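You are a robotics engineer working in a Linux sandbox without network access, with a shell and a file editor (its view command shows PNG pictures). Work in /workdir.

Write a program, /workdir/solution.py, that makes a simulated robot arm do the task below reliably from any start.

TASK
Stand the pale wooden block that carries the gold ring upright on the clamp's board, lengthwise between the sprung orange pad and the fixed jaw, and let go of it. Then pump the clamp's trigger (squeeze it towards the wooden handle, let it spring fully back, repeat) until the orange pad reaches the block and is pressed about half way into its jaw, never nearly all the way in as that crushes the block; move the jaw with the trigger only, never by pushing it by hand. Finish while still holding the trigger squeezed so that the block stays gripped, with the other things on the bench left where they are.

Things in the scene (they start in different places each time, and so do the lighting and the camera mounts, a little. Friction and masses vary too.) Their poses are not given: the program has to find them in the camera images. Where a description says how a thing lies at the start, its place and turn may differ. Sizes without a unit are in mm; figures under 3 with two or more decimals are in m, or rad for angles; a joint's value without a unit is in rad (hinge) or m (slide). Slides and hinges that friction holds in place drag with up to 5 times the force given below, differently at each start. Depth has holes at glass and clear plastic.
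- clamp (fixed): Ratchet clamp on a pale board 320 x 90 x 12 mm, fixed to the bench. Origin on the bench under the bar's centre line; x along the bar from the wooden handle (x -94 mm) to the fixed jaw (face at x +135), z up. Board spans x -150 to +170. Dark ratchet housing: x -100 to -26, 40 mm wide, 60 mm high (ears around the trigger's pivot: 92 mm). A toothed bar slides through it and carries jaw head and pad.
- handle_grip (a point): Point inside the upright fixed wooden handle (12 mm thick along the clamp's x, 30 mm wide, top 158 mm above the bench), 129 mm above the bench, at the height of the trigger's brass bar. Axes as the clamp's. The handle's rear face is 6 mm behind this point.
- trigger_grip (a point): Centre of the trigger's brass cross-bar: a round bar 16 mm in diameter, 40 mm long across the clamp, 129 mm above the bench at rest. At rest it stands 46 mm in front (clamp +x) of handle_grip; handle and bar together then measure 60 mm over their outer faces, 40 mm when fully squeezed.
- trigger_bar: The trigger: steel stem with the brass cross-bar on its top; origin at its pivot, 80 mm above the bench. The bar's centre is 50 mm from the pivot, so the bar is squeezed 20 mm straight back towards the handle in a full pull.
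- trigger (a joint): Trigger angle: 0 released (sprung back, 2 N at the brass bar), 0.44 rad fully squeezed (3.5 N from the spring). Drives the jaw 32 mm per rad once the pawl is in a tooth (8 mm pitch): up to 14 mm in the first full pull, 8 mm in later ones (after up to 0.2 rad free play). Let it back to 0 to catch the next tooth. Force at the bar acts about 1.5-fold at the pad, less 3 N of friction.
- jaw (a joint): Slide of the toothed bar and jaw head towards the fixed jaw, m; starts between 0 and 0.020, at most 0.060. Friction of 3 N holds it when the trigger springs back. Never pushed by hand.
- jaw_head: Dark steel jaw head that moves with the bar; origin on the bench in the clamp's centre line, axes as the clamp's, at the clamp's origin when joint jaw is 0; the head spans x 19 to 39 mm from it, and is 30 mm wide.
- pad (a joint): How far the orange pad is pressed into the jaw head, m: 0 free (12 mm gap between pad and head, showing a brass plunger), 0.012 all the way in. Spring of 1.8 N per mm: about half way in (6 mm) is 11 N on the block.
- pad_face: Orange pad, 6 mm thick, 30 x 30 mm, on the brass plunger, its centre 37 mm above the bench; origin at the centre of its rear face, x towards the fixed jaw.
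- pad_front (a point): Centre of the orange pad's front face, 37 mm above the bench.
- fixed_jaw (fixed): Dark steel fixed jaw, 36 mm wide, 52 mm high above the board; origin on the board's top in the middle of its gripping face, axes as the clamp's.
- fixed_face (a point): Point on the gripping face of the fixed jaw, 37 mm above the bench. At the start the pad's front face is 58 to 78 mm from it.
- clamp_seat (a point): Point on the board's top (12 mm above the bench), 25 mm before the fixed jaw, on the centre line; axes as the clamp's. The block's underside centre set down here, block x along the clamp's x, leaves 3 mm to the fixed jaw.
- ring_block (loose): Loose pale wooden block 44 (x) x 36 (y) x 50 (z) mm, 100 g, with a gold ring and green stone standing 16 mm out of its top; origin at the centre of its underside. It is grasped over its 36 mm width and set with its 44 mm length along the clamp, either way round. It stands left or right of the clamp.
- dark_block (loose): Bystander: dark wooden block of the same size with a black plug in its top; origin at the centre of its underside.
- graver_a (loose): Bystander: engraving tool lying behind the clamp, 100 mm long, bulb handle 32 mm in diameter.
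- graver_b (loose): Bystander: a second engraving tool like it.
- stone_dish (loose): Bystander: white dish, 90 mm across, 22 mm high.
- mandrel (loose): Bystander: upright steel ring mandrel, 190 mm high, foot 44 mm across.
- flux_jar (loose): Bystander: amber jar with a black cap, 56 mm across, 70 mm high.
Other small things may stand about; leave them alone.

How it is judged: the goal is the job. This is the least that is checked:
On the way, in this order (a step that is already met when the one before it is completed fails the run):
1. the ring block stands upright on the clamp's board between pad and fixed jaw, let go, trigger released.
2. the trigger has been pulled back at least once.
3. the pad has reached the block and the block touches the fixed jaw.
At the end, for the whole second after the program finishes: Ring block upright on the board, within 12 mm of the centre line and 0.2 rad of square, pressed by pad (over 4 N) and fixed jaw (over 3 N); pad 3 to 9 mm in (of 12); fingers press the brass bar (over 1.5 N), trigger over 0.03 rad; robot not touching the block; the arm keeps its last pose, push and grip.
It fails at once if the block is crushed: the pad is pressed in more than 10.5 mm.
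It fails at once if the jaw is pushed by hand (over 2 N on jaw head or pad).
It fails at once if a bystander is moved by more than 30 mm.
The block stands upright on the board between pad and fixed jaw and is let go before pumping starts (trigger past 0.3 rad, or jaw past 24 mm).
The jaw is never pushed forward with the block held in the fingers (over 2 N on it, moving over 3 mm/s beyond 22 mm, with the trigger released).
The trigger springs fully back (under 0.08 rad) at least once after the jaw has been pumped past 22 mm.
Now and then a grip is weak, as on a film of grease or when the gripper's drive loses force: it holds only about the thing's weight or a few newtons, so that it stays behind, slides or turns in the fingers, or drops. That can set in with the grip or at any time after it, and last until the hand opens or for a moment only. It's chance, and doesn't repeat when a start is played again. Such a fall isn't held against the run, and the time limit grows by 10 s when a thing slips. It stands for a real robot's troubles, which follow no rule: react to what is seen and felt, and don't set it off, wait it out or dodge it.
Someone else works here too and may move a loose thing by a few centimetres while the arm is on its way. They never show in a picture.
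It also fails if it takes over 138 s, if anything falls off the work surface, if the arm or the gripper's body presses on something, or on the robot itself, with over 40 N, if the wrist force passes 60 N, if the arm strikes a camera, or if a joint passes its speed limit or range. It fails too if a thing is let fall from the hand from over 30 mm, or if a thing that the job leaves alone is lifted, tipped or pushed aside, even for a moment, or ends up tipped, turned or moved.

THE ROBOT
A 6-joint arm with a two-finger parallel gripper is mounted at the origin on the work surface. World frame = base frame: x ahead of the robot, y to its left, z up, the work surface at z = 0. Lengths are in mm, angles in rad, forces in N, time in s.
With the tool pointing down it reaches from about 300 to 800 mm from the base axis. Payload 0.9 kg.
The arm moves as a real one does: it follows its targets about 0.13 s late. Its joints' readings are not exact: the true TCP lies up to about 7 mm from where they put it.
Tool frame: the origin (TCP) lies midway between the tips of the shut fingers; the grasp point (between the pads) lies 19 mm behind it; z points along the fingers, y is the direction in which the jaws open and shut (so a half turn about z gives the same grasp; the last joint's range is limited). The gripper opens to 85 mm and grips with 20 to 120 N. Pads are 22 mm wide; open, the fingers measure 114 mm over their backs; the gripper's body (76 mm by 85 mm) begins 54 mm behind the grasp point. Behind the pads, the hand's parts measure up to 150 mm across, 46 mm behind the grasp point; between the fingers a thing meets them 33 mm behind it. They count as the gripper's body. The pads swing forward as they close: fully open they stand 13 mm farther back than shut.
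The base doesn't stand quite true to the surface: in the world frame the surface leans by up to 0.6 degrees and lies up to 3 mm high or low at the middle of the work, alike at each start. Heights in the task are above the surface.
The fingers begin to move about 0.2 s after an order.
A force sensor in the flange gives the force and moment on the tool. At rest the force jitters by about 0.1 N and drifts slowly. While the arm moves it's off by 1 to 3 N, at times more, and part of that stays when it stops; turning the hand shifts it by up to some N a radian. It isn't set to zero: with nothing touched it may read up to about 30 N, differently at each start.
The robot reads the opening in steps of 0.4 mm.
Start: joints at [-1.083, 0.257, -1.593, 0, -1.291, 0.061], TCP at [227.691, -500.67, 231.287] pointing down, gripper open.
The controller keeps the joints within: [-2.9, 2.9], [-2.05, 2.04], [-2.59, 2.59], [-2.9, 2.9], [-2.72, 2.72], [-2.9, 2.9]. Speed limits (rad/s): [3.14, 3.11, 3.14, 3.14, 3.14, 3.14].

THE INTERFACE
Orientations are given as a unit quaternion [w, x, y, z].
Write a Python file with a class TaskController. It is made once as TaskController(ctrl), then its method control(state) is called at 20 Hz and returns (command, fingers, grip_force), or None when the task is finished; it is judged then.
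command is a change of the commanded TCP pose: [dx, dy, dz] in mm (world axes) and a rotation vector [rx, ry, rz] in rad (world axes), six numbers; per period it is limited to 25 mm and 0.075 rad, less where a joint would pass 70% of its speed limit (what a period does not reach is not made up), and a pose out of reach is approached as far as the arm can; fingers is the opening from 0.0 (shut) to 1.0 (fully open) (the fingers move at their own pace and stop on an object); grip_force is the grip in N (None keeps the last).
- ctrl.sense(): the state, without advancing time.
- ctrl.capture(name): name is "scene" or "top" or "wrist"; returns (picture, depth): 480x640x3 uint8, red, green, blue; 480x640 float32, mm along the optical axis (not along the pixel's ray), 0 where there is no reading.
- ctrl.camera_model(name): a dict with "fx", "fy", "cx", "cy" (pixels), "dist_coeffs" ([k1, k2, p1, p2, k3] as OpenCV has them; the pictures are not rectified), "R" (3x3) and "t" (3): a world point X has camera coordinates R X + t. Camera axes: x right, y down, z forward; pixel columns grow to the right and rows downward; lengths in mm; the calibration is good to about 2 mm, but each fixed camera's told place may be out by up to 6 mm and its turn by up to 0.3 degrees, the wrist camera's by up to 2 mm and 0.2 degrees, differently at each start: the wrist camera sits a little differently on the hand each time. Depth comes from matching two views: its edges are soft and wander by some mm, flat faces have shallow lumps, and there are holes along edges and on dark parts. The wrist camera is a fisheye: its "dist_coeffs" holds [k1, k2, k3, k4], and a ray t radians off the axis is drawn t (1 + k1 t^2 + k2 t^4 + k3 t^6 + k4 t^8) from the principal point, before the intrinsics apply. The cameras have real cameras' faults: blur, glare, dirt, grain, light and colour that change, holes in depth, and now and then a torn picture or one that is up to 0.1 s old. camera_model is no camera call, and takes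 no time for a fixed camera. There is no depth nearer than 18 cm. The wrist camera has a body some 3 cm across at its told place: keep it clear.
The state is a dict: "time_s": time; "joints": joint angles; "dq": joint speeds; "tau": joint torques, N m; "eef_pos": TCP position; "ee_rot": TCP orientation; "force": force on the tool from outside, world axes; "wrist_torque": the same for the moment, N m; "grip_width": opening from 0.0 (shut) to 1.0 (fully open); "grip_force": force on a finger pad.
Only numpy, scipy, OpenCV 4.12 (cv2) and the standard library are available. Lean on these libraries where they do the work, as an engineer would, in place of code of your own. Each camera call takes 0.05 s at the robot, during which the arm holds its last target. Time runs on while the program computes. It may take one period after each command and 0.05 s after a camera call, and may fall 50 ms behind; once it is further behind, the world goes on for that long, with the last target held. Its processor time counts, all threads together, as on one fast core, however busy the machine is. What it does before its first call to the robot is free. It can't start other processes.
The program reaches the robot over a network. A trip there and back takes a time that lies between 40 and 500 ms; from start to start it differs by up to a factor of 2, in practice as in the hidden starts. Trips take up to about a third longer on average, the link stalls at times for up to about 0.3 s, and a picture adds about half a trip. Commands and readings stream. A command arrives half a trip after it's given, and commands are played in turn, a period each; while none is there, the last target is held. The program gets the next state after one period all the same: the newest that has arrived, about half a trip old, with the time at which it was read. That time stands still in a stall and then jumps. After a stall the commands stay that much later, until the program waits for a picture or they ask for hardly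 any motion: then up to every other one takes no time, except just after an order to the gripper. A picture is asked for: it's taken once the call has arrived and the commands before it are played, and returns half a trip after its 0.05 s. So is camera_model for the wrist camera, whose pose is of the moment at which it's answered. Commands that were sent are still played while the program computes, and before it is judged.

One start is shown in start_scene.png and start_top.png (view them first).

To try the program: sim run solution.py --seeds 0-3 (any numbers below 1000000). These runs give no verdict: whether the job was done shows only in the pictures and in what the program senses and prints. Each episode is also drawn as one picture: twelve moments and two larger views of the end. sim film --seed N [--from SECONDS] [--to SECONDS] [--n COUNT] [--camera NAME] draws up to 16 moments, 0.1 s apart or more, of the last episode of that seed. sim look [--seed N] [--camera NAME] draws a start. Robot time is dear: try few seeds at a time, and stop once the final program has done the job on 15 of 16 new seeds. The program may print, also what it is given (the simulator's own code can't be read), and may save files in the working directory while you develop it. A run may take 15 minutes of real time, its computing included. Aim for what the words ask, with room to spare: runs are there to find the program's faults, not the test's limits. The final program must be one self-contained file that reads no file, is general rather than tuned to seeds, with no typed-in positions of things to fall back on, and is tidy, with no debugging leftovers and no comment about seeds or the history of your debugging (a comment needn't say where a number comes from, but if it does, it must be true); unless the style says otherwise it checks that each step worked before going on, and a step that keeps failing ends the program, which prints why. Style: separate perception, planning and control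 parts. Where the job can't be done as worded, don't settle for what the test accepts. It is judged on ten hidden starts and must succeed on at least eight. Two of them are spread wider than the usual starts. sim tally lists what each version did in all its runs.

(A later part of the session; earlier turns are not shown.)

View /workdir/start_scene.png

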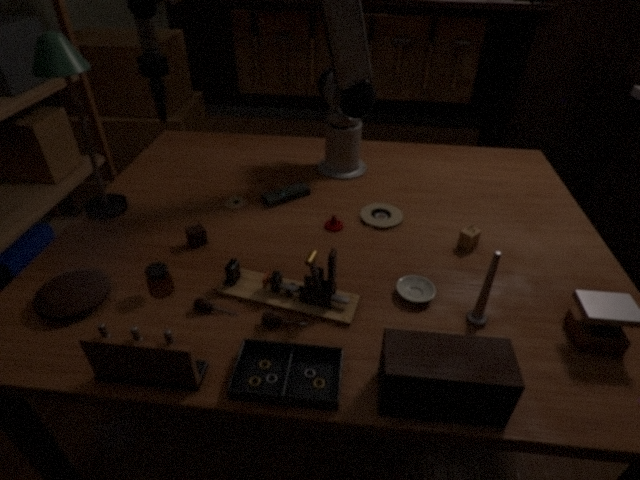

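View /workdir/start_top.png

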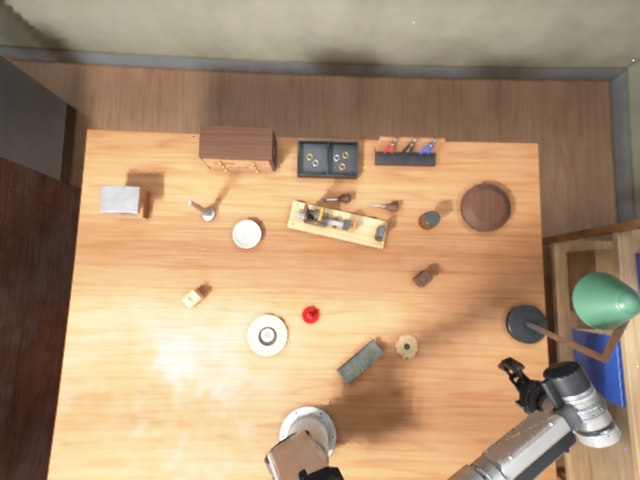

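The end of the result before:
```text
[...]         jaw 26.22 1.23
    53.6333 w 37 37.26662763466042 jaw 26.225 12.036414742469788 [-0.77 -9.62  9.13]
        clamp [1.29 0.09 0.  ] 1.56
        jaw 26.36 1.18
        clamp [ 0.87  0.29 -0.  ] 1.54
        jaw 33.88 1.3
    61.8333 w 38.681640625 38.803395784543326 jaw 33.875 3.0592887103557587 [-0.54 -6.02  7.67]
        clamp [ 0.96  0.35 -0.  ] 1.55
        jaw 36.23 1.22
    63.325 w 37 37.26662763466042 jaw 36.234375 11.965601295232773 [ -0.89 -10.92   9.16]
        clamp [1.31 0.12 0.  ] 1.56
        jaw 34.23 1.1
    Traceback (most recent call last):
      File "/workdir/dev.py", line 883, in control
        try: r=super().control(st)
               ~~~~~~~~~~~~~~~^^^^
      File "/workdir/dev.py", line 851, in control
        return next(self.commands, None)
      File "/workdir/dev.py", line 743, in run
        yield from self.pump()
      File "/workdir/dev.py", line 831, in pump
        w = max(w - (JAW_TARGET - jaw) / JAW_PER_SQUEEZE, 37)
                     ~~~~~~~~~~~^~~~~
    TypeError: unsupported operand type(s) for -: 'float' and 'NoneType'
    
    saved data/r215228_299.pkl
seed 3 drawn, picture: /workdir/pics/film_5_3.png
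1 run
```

```bash
cd /workdir; cat > s.py <<'E'
exec(open('lib.py').read())
d=load(sys.argv[1]); tags=sys.argv[2].split(',') if len(sys.argv)>2 else None
N=[n for n in d['notes'] if not tags or n[0] in tags]; sheet(N[-20:] if len(sys.argv)<4 else N[:20],'m.png')
E
python3 s.py data/r215228_299.pkl held,block,jaw x
cat > l.py <<'E'
exec(open('lib.py').read())
d=load(sys.argv[1]); t0,t1=map(float,sys.argv[2:4]); c=d['clamp']
for st,p,o in d['log'][::int(sys.argv[4])]:
    if t0<st['time_s']<t1: print('%.2f'%st['time_s'],'cmd',local(c,p),'%.1f'%o,'| is',local(c,st['eef_pos']),'w %.1f g %.1f'%(st['grip_width']*85,st['grip_force']),'F',c[:3,:3].T@st['force'],'T',c[:3,:3].T@st['wrist_torque'])
E
python3 l.py data/r215228_299.pkl 37 64 4;python3 l.py data/r215228_299.pkl 28 32 3
```

View /workdir/m.png

```text
37.88 cmd [-72.04   0.42 175.12] 84.7 | is [-71.81   0.59 177.29] w 84.9 g 0.0 F [-0.17  1.11  0.13] T [0.01 0.   0.01]
38.08 cmd [-71.66   0.34 163.93] 82.7 | is [-71.82   0.55 177.22] w 84.9 g 0.0 F [-0.09  0.82  0.22] T [ 0.01 -0.    0.  ]
38.28 cmd [-71.04   0.21 145.82] 79.5 | is [-71.83   0.55 177.19] w 84.9 g 0.0 F [0.22 0.83 0.25] T [ 0.01 -0.01 -0.  ]
38.48 cmd [-70.43   0.09 127.7 ] 76.3 | is [-71.81   0.69 174.15] w 84.9 g 0.0 F [-0.15  1.13  1.01] T [ 0.01 -0.   -0.01]
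38.67 cmd [-70.05   0.01 116.51] 74.3 | is [-71.65   0.51 162.33] w 83.4 g 0.0 F [0.41 1.12 0.63] T [ 0.01 -0.    0.  ]
38.88 cmd [-69.62   0.   115.  ] 72.5 | is [-71.38   0.16 143.16] w 80.3 g 0.0 F [ 0.26 -0.13  0.51] T [0.01 0.   0.  ]
39.08 cmd [-68.1   0.  115. ] 66.4 | is [-71.14  -0.09 125.98] w 76.8 g 0.0 F [-0.11  1.03  1.19] T [0.01 0.   0.01]
39.28 cmd [-68.   0. 115.] 66.0 | is [-70.49  -0.15 116.61] w 74.5 g 0.0 F [-0.8   1.67  0.13] T [0.02 0.01 0.01]
39.48 cmd [-68.   0. 115.] 66.0 | is [-69.31   0.19 115.66] w 73.8 g 0.0 F [-1.07  0.97  0.12] T [0.01 0.02 0.01]
40.33 cmd [-68.1   0.  115. ] 65.8 | is [-67.71   0.08 115.47] w 66.1 g 0.0 F [-0.13  0.87  1.1 ] T [ 0.01 -0.    0.01]
40.53 cmd [-68.39   0.   115.  ] 65.2 | is [-67.7    0.08 115.47] w 66.1 g 0.0 F [-0.25  0.84  1.27] T [ 0.02 -0.02  0.01]
40.73 cmd [-68.87   0.   115.  ] 64.3 | is [-67.71   0.09 115.47] w 66.1 g 0.0 F [-0.11  0.74  1.12] T [ 0.01 -0.    0.01]
40.93 cmd [-69.53   0.   115.  ] 62.9 | is [-67.71   0.07 115.46] w 65.7 g 0.0 F [-0.24  0.57  1.32] T [ 0.02 -0.01  0.  ]
41.13 cmd [-70.34   0.   115.  ] 61.3 | is [-67.7    0.09 115.47] w 65.3 g 0.0 F [-0.24  0.68  1.21] T [ 0.02 -0.   -0.  ]
41.33 cmd [-71.28   0.   115.  ] 59.4 | is [-67.7    0.08 115.47] w 64.5 g 0.0 F [-0.35  0.96  0.92] T [ 0.02 -0.    0.01]
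41.52 cmd [-72.34   0.   115.  ] 57.3 | is [-68.4    0.02 115.45] w 63.4 g 0.0 F [-0.57  0.29  0.24] T [ 0.  0. -0.]
41.73 cmd [-73.47   0.   115.  ] 55.1 | is [-69.86  -0.09 115.44] w 61.9 g 0.0 F [-0.06  0.6   0.35] T [0.02 0.   0.01]
41.93 cmd [-74.65   0.   115.  ] 52.7 | is [-70.27  -0.05 115.56] w 59.9 g 2.2 F [ 4.78 -1.61  5.6 ] T [-0.3  -0.95 -0.08]
42.12 cmd [-75.85   0.   115.  ] 50.3 | is [-71.21  -0.06 115.58] w 58.0 g 1.9 F [3.94 1.52 4.41] T [ 0.09 -0.81 -0.01]
42.33 cmd [-77.03   0.   115.  ] 47.9 | is [-72.71  -0.18 115.57] w 55.3 g 1.8 F [3.86 1.43 3.83] T [ 0.05 -0.81 -0.01]
42.53 cmd [-78.16   0.   115.  ] 45.7 | is [-74.11  -0.24 115.28] w 53.4 g 1.7 F [2.97 0.97 4.05] T [-0.04 -0.69 -0.01]
42.73 cmd [-79.22   0.   115.  ] 43.6 | is [-75.63  -0.03 115.33] w 51.1 g 1.6 F [2.98 0.1  3.64] T [-0.13 -0.66 -0.03]
42.92 cmd [-80.16   0.   115.  ] 41.7 | is [-76.76   0.16 115.45] w 48.8 g 1.7 F [ 3.37 -0.29  3.5 ] T [-0.21 -0.73 -0.05]
43.13 cmd [-80.97   0.   115.  ] 40.1 | is [-78.04   0.3  115.54] w 46.1 g 1.7 F [3.54 0.01 3.62] T [-0.18 -0.69 -0.04]
43.33 cmd [-81.63   0.   115.  ] 38.7 | is [-78.86   0.35 115.7 ] w 44.2 g 3.1 F [ 6.05 -0.03  5.74] T [-0.09 -1.24 -0.05]
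43.53 cmd [-82.11   0.   115.  ] 37.8 | is [-79.59   0.37 115.94] w 42.3 g 3.2 F [ 6.   -0.59  6.82] T [-0.2  -1.3  -0.06]
43.73 cmd [-82.4   0.  115. ] 37.2 | is [-80.4    0.4  116.02] w 40.3 g 3.1 F [ 6.24 -1.42  7.34] T [-0.29 -1.29 -0.07]
43.93 cmd [-82.5   0.  115. ] 37.0 | is [-81.05   0.41 116.07] w 39.2 g 3.1 F [ 5.88 -0.7   6.31] T [-0.21 -1.25 -0.06]
44.13 cmd [-82.5   0.  115. ] 37.0 | is [-81.26   0.4  116.16] w 38.0 g 5.4 F [10.49 -0.73  7.22] T [-0.15 -2.08 -0.06]
44.33 cmd [-82.5   0.  115. ] 37.0 | is [-81.07   0.4  116.21] w 37.7 g 8.0 F [10.99 -0.32  8.74] T [-0.14 -2.2  -0.07]
44.53 cmd [-82.5   0.  115. ] 37.0 | is [-81.1    0.41 116.24] w 37.3 g 11.9 F [ 9.72 -1.43  9.24] T [-0.34 -1.89 -0.04]
45.38 cmd [-82.23   0.   115.  ] 37.5 | is [-81.09   0.42 116.25] w 37.3 g 12.1 F [ 9.39 -1.52  9.15] T [-0.35 -1.87 -0.06]
45.58 cmd [-81.44   0.   115.  ] 39.1 | is [-81.09   0.41 116.25] w 37.3 g 12.1 F [ 9.66 -1.61  9.16] T [-0.35 -1.87 -0.04]
45.78 cmd [-80.2   0.  115. ] 41.6 | is [-81.09   0.41 116.25] w 37.3 g 12.1 F [ 9.54 -1.51  9.15] T [-0.35 -1.87 -0.04]
45.98 cmd [-78.59   0.   115.  ] 44.8 | is [-81.08   0.4  116.23] w 37.3 g 10.4 F [10.17 -0.9   8.2 ] T [-0.27 -2.01 -0.06]
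46.18 cmd [-76.73   0.   115.  ] 48.5 | is [-81.18   0.38 116.1 ] w 38.8 g 2.1 F [ 3.79 -0.21  4.86] T [-0.08 -0.87 -0.03]
46.38 cmd [-74.76   0.   115.  ] 52.5 | is [-81.46   0.28 115.92] w 40.7 g 1.6 F [2.42 2.   1.23] T [ 0.23 -0.6   0.  ]
46.58 cmd [-72.82   0.   115.  ] 56.4 | is [-79.51   0.34 115.78] w 43.8 g 1.4 F [ 2.74  0.35 -2.69] T [-0.07 -0.44 -0.01]
46.77 cmd [-71.07   0.   115.  ] 59.9 | is [-76.99   0.5  115.6 ] w 47.6 g 1.0 F [ 1.3   1.24 -0.97] T [ 0.07 -0.31 -0.  ]
46.98 cmd [-69.63   0.   115.  ] 62.7 | is [-74.58   0.25 115.1 ] w 51.5 g 0.9 F [ 1.08  2.14 -0.95] T [ 0.21 -0.26  0.04]
47.18 cmd [-68.6   0.  115. ] 64.8 | is [-72.49  -0.17 114.67] w 55.3 g 0.8 F [ 1.6   2.22 -1.31] T [ 0.14 -0.26  0.02]
47.38 cmd [-68.07   0.   115.  ] 65.9 | is [-70.81  -0.33 114.45] w 59.2 g 0.6 F [ 0.85  0.64 -1.18] T [ 0.04 -0.19  0.02]
47.58 cmd [-68.   0. 115.] 66.0 | is [-69.6    0.02 115.06] w 62.2 g 0.0 F [-0.37  0.85  0.05] T [ 0.01 -0.    0.01]
47.78 cmd [-68.   0. 115.] 66.0 | is [-68.6    0.16 115.52] w 64.5 g 0.0 F [0.   1.   0.25] T [ 0.02 -0.    0.01]
48.68 cmd [-68.06   0.   115.  ] 65.9 | is [-67.73   0.07 115.54] w 66.1 g 0.0 F [-0.97  1.17  0.08] T [ 0.02 -0.    0.01]
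48.88 cmd [-68.3   0.  115. ] 65.4 | is [-67.75   0.18 115.55] w 66.1 g 0.0 F [-0.76  1.06  0.17] T [0.01 0.01 0.01]
49.08 cmd [-68.74   0.   115.  ] 64.5 | is [-67.75   0.18 115.55] w 66.1 g 0.0 F [-0.89  1.11  0.07] T [ 0.02  0.01 -0.  ]
49.28 cmd [-69.35   0.   115.  ] 63.3 | is [-67.75   0.18 115.54] w 66.1 g 0.0 F [-0.79  1.14  0.34] T [0.01 0.01 0.  ]
49.48 cmd [-70.12   0.   115.  ] 61.8 | is [-67.75   0.18 115.55] w 65.7 g 0.0 F [-0.89  1.2   0.43] T [ 0.01 -0.   -0.  ]
49.68 cmd [-71.04   0.   115.  ] 59.9 | is [-67.75   0.18 115.55] w 64.9 g 0.0 F [-0.74  1.11  0.45] T [0.01 0.   0.  ]
49.88 cmd [-72.07   0.   115.  ] 57.9 | is [-67.99   0.16 115.54] w 63.8 g 0.0 F [-0.18  1.06  0.44] T [0.03 0.02 0.01]
50.08 cmd [-73.18   0.   115.  ] 55.6 | is [-69.33   0.05 115.52] w 62.2 g 0.0 F [0.07 0.89 0.4 ] T [ 0.01 -0.01  0.01]
50.27 cmd [-74.35   0.   115.  ] 53.3 | is [-70.34  -0.02 115.55] w 60.3 g 0.8 F [ 1.46 -0.22  1.08] T [-0.18 -0.34 -0.03]
50.48 cmd [-75.55   0.   115.  ] 50.9 | is [-70.97   0.06 115.65] w 58.4 g 1.7 F [3.5  1.17 4.06] T [ 0.06 -0.73 -0.02]
50.68 cmd [-76.74   0.   115.  ] 48.5 | is [-72.33  -0.06 115.64] w 56.1 g 1.7 F [2.84 1.84 3.67] T [ 0.09 -0.69 -0.  ]
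50.88 cmd [-77.89   0.   115.  ] 46.2 | is [-73.6   -0.05 115.73] w 53.8 g 1.8 F [ 3.34 -0.32  3.48] T [-0.14 -0.74 -0.05]
51.08 cmd [-78.96   0.   115.  ] 44.1 | is [-75.17   0.12 116.05] w 51.5 g 2.0 F [ 3.68 -0.08  4.74] T [-0.18 -0.82 -0.05]
51.28 cmd [-79.94   0.   115.  ] 42.1 | is [-75.91   0.21 116.47] w 49.2 g 3.5 F [ 7.12 -0.52  6.89] T [-0.29 -1.46 -0.09]
51.48 cmd [-80.78   0.   115.  ] 40.4 | is [-77.06   0.33 116.62] w 46.9 g 3.4 F [ 6.59 -0.79  6.77] T [-0.23 -1.4  -0.06]
51.68 cmd [-81.48   0.   115.  ] 39.0 | is [-78.17   0.41 116.74] w 44.6 g 3.3 F [ 7.11 -0.69  6.29] T [-0.21 -1.36 -0.06]
51.88 cmd [-82.   0. 115.] 38.0 | is [-79.17   0.46 116.84] w 42.6 g 3.2 F [ 6.8  -0.29  6.64] T [-0.18 -1.32 -0.06]
52.08 cmd [-82.35   0.   115.  ] 37.3 | is [-79.99   0.48 116.91] w 41.1 g 3.2 F [ 6.34 -0.04  6.34] T [-0.17 -1.29 -0.07]
52.28 cmd [-82.49   0.   115.  ] 37.0 | is [-80.72   0.49 116.96] w 39.6 g 3.1 F [5.84 0.13 5.67] T [-0.16 -1.25 -0.04]
52.48 cmd [-82.5   0.  115. ] 37.0 | is [-81.19   0.51 117.01] w 38.4 g 3.7 F [ 6.96 -0.97  7.29] T [-0.26 -1.47 -0.07]
52.68 cmd [-82.5   0.  115. ] 37.0 | is [-81.06   0.49 117.1 ] w 37.7 g 6.3 F [11.42 -0.58  7.9 ] T [-0.16 -2.26 -0.08]
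52.88 cmd [-82.5   0.  115. ] 37.0 | is [-81.09   0.49 117.14] w 37.3 g 11.3 F [ 9.99 -1.18  8.93] T [-0.29 -1.87 -0.06]
53.73 cmd [-82.35   0.   115.  ] 37.3 | is [-81.09   0.5  117.15] w 37.3 g 12.0 F [ 9.58 -1.41  9.26] T [-0.31 -1.82 -0.06]
53.93 cmd [-81.69   0.   115.  ] 38.6 | is [-81.09   0.49 117.14] w 37.3 g 12.0 F [ 9.69 -1.43  9.29] T [-0.32 -1.82 -0.05]
54.12 cmd [-80.55   0.   115.  ] 40.9 | is [-81.1    0.5  117.15] w 37.3 g 12.0 F [ 9.44 -1.32  9.46] T [-0.32 -1.81 -0.05]
54.33 cmd [-79.02   0.   115.  ] 44.0 | is [-81.09   0.49 117.14] w 37.3 g 11.3 F [ 9.74 -0.99  8.84] T [-0.28 -1.88 -0.07]
54.53 cmd [-77.21   0.   115.  ] 47.6 | is [-81.16   0.47 117.08] w 38.4 g 2.6 F [5.34 0.39 2.86] T [-0.02 -0.98 -0.03]
54.73 cmd [-75.25   0.   115.  ] 51.5 | is [-81.5    0.39 116.89] w 40.3 g 1.6 F [3.02 2.26 3.18] T [ 0.24 -0.63  0.01]
54.93 cmd [-73.29   0.   115.  ] 55.4 | is [-79.9    0.37 116.41] w 43.4 g 1.3 F [2.39 1.64 1.99] T [ 0.08 -0.47 -0.01]
55.13 cmd [-71.48   0.   115.  ] 59.0 | is [-77.36   0.47 115.98] w 46.9 g 0.9 F [ 0.87  1.31 -1.82] T [-0.05 -0.24 -0.02]
55.33 cmd [-69.95   0.   115.  ] 62.1 | is [-75.15   0.49 115.55] w 50.3 g 0.9 F [ 1.69  1.37 -0.73] T [ 0.11 -0.28  0.02]
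55.53 cmd [-68.81   0.   115.  ] 64.4 | is [-72.94   0.11 115.11] w 54.9 g 0.8 F [ 0.4   0.43 -1.23] T [ 0.02 -0.2   0.01]
55.73 cmd [-68.15   0.   115.  ] 65.7 | is [-71.21  -0.14 114.84] w 58.4 g 0.6 F [ 0.49  0.62 -0.36] T [ 0.01 -0.13  0.  ]
55.93 cmd [-68.   0. 115.] 66.0 | is [-69.85  -0.16 114.76] w 61.5 g 0.0 F [-0.73  0.96  0.9 ] T [ 0.   -0.    0.01]
56.13 cmd [-68.   0. 115.] 66.0 | is [-68.78   0.04 114.77] w 63.8 g 0.0 F [-0.02  1.19  0.36] T [ 0.02 -0.01  0.01]
57.02 cmd [-68.03   0.   115.  ] 65.9 | is [-67.75   0.1  115.54] w 66.1 g 0.0 F [-0.14  1.5  -0.03] T [ 0.02 -0.01  0.01]
57.23 cmd [-68.23   0.   115.  ] 65.5 | is [-67.74   0.1  115.54] w 66.1 g 0.0 F [-0.14  1.73  0.14] T [ 0.01 -0.   -0.  ]
57.42 cmd [-68.64   0.   115.  ] 64.7 | is [-67.74   0.1  115.54] w 66.1 g 0.0 F [-0.19  1.54  0.09] T [0.03 0.   0.  ]
57.62 cmd [-69.24   0.   115.  ] 63.5 | is [-67.74   0.1  115.54] w 66.1 g 0.0 F [-0.08  1.46  0.07] T [0.02 0.   0.  ]
57.83 cmd [-70.   0. 115.] 62.0 | is [-67.73   0.1  115.54] w 65.7 g 0.0 F [-0.29  1.55  0.  ] T [ 0.03 -0.    0.01]
58.03 cmd [-70.91   0.   115.  ] 60.2 | is [-67.74   0.11 115.55] w 64.9 g 0.0 F [-0.34  1.48 -0.07] T [0.02 0.   0.01]
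58.23 cmd [-71.94   0.   115.  ] 58.1 | is [-67.89   0.11 115.56] w 63.8 g 1.1 F [-2.48  0.77  1.96] T [-0.01  0.47  0.03]
58.43 cmd [-73.06   0.   115.  ] 55.9 | is [-69.13  -0.02 115.52] w 62.2 g 0.0 F [-0.39  1.3  -0.08] T [0.01 0.01 0.01]
58.62 cmd [-74.23   0.   115.  ] 53.5 | is [-70.46  -0.12 115.52] w 60.7 g 0.6 F [1.21 0.7  0.49] T [-0.01 -0.24 -0.  ]
58.83 cmd [-75.42   0.   115.  ] 51.2 | is [-70.78  -0.02 115.65] w 58.8 g 1.7 F [2.61 0.89 3.41] T [ 0.06 -0.73 -0.  ]
59.03 cmd [-76.6   0.  115. ] 48.8 | is [-72.19  -0.14 115.63] w 56.5 g 1.7 F [3.37 1.65 3.78] T [ 0.09 -0.71 -0.01]
59.23 cmd [-77.72   0.   115.  ] 46.6 | is [-73.42  -0.18 115.68] w 54.2 g 1.8 F [3.33 0.47 3.7 ] T [-0.1  -0.75 -0.03]
59.43 cmd [-78.75   0.   115.  ] 44.5 | is [-75.02   0.09 115.96] w 51.9 g 1.8 F [ 3.65 -0.84  3.85] T [-0.24 -0.74 -0.07]
59.63 cmd [-79.66   0.   115.  ] 42.7 | is [-75.78   0.24 116.35] w 49.6 g 3.5 F [ 6.69 -1.25  7.7 ] T [-0.42 -1.43 -0.1 ]
59.83 cmd [-80.42   0.   115.  ] 41.2 | is [-76.88   0.4  116.54] w 47.3 g 3.4 F [ 6.99 -1.46  7.11] T [-0.36 -1.4  -0.09]
60.03 cmd [-81.02   0.   115.  ] 40.0 | is [-77.94   0.49 116.66] w 45.0 g 3.3 F [ 6.49 -0.85  6.76] T [-0.29 -1.35 -0.08]
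60.23 cmd [-81.43   0.   115.  ] 39.1 | is [-78.88   0.56 116.77] w 43.0 g 3.2 F [ 6.25 -0.88  6.25] T [-0.26 -1.31 -0.08]
60.43 cmd [-81.63   0.   115.  ] 38.7 | is [-79.65   0.6  116.84] w 41.5 g 3.2 F [ 6.63 -0.91  6.26] T [-0.27 -1.3  -0.08]
60.62 cmd [-81.66   0.   115.  ] 38.7 | is [-80.22   0.61 116.88] w 40.3 g 3.1 F [6.27 0.4  6.25] T [-0.13 -1.26 -0.05]
60.83 cmd [-81.66   0.   115.  ] 38.7 | is [-80.66   0.64 116.94] w 39.6 g 3.1 F [ 6.04 -1.11  7.65] T [-0.32 -1.26 -0.08]
61.03 cmd [-81.66   0.   115.  ] 38.7 | is [-80.84   0.64 116.95] w 38.8 g 3.1 F [ 5.86 -0.71  7.45] T [-0.24 -1.25 -0.08]
61.88 cmd [-81.95   0.   115.  ] 38.1 | is [-80.86   0.64 116.95] w 38.8 g 3.1 F [ 5.87 -0.77  7.93] T [-0.25 -1.25 -0.07]
62.08 cmd [-82.5   0.  115. ] 37.0 | is [-80.86   0.63 116.95] w 38.8 g 3.1 F [ 5.93 -0.71  7.74] T [-0.25 -1.25 -0.06]
62.27 cmd [-82.5   0.  115. ] 37.0 | is [-80.86   0.63 116.95] w 38.8 g 3.1 F [ 6.05 -0.58  7.92] T [-0.25 -1.25 -0.06]
62.48 cmd [-82.5   0.  115. ] 37.0 | is [-81.26   0.63 116.97] w 38.4 g 3.9 F [ 7.19 -1.03  7.27] T [-0.26 -1.52 -0.07]
62.68 cmd [-82.48   0.   115.  ] 37.0 | is [-81.1    0.64 117.11] w 37.3 g 12.0 F [10.75 -1.3   9.36] T [-0.35 -2.08 -0.08]
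63.57 cmd [-82.08   0.   115.  ] 37.8 | is [-81.11   0.63 117.11] w 37.3 g 12.0 F [10.78 -1.54  9.13] T [-0.35 -2.07 -0.09]
63.77 cmd [-81.17   0.   115.  ] 39.7 | is [-81.11   0.64 117.11] w 37.3 g 12.0 F [10.75 -1.68  9.16] T [-0.34 -2.07 -0.08]
63.97 cmd [-79.83   0.   115.  ] 42.3 | is [-81.11   0.63 117.1 ] w 37.3 g 12.0 F [10.66 -1.75  9.29] T [-0.35 -2.08 -0.09]
28.51 cmd [114.46   0.73  37.18] 0.0 | is [114.87   0.87  38.59] w 35.7 g 15.3 F [ 0.38  3.71 -0.46] T [ 0.03 -0.    0.03]
28.66 cmd [114.47   0.74  36.43] 0.0 | is [114.87   0.85  38.53] w 35.7 g 15.3 F [ 0.69  3.73 -0.59] T [ 0.03 -0.01  0.03]
28.81 cmd [114.47   0.75  35.68] 0.0 | is [114.86   0.85  38.52] w 35.7 g 15.3 F [ 0.68  3.61 -0.61] T [ 0.04 -0.01  0.03]
28.96 cmd [114.48   0.77  34.93] 0.0 | is [114.87   0.88  38.33] w 35.7 g 15.3 F [ 0.8   3.74 -0.5 ] T [0.03 0.01 0.04]
29.11 cmd [114.49   0.78  34.18] 0.0 | is [114.85   0.73  37.49] w 35.7 g 15.3 F [ 0.42  3.66 -0.21] T [ 0.03 -0.01  0.03]
29.25 cmd [114.49   0.79  33.43] 0.0 | is [114.86   0.75  36.77] w 35.7 g 15.3 F [ 0.15  3.09 -0.46] T [ 0.03 -0.01  0.02]
29.41 cmd [114.5    0.81  32.68] 0.0 | is [114.88   0.84  36.18] w 35.7 g 15.7 F [0.52 2.88 2.55] T [-0.09 -0.    0.03]
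29.56 cmd [114.51   0.82  31.93] 0.0 | is [114.91   1.    35.57] w 35.7 g 16.1 F [0.6  3.09 2.12] T [-0.14 -0.02  0.03]
29.71 cmd [114.51   0.83  31.18] 0.0 | is [114.93   1.02  34.7 ] w 35.7 g 16.6 F [0.51 3.85 2.57] T [-0.03 -0.01  0.04]
29.86 cmd [114.52   0.85  30.43] 0.0 | is [114.94   1.03  33.92] w 35.7 g 17.0 F [0.39 3.42 2.59] T [-0.01 -0.03  0.03]
30.01 cmd [114.53   0.86  29.68] 0.0 | is [114.94   1.03  33.15] w 35.7 g 17.5 F [0.63 3.84 2.74] T [ 0.03 -0.01  0.03]
30.15 cmd [114.53   0.87  28.94] 0.0 | is [114.94   1.03  32.42] w 35.7 g 15.3 F [0.82 3.48 2.57] T [ 0.07 -0.03  0.04]
30.30 cmd [114.54   0.88  28.19] 0.0 | is [114.95   1.04  31.66] w 35.7 g 15.3 F [1.01 3.85 2.11] T [ 0.11 -0.02  0.03]
30.46 cmd [114.54   0.89  27.94] 0.0 | is [114.95   1.04  30.87] w 35.7 g 15.3 F [1.27 4.25 1.83] T [ 0.13 -0.03  0.03]
31.01 cmd [114.54   0.89  27.94] 60.0 | is [114.94   0.93  28.47] w 35.7 g 15.3 F [0.45 3.83 2.54] T [ 0.14 -0.03  0.02]
31.15 cmd [114.54   0.89  27.94] 60.0 | is [114.94   0.94  28.48] w 35.7 g 15.3 F [0.43 4.02 2.59] T [ 0.13 -0.02  0.02]
31.31 cmd [114.54   0.89  27.94] 60.0 | is [114.94   0.94  28.47] w 35.7 g 15.3 F [0.34 3.91 2.64] T [ 0.12 -0.02  0.03]
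31.45 cmd [114.53   0.87  28.95] 60.0 | is [114.94   0.93  28.47] w 35.7 g 15.3 F [0.63 4.07 2.54] T [ 0.14 -0.02  0.03]
```

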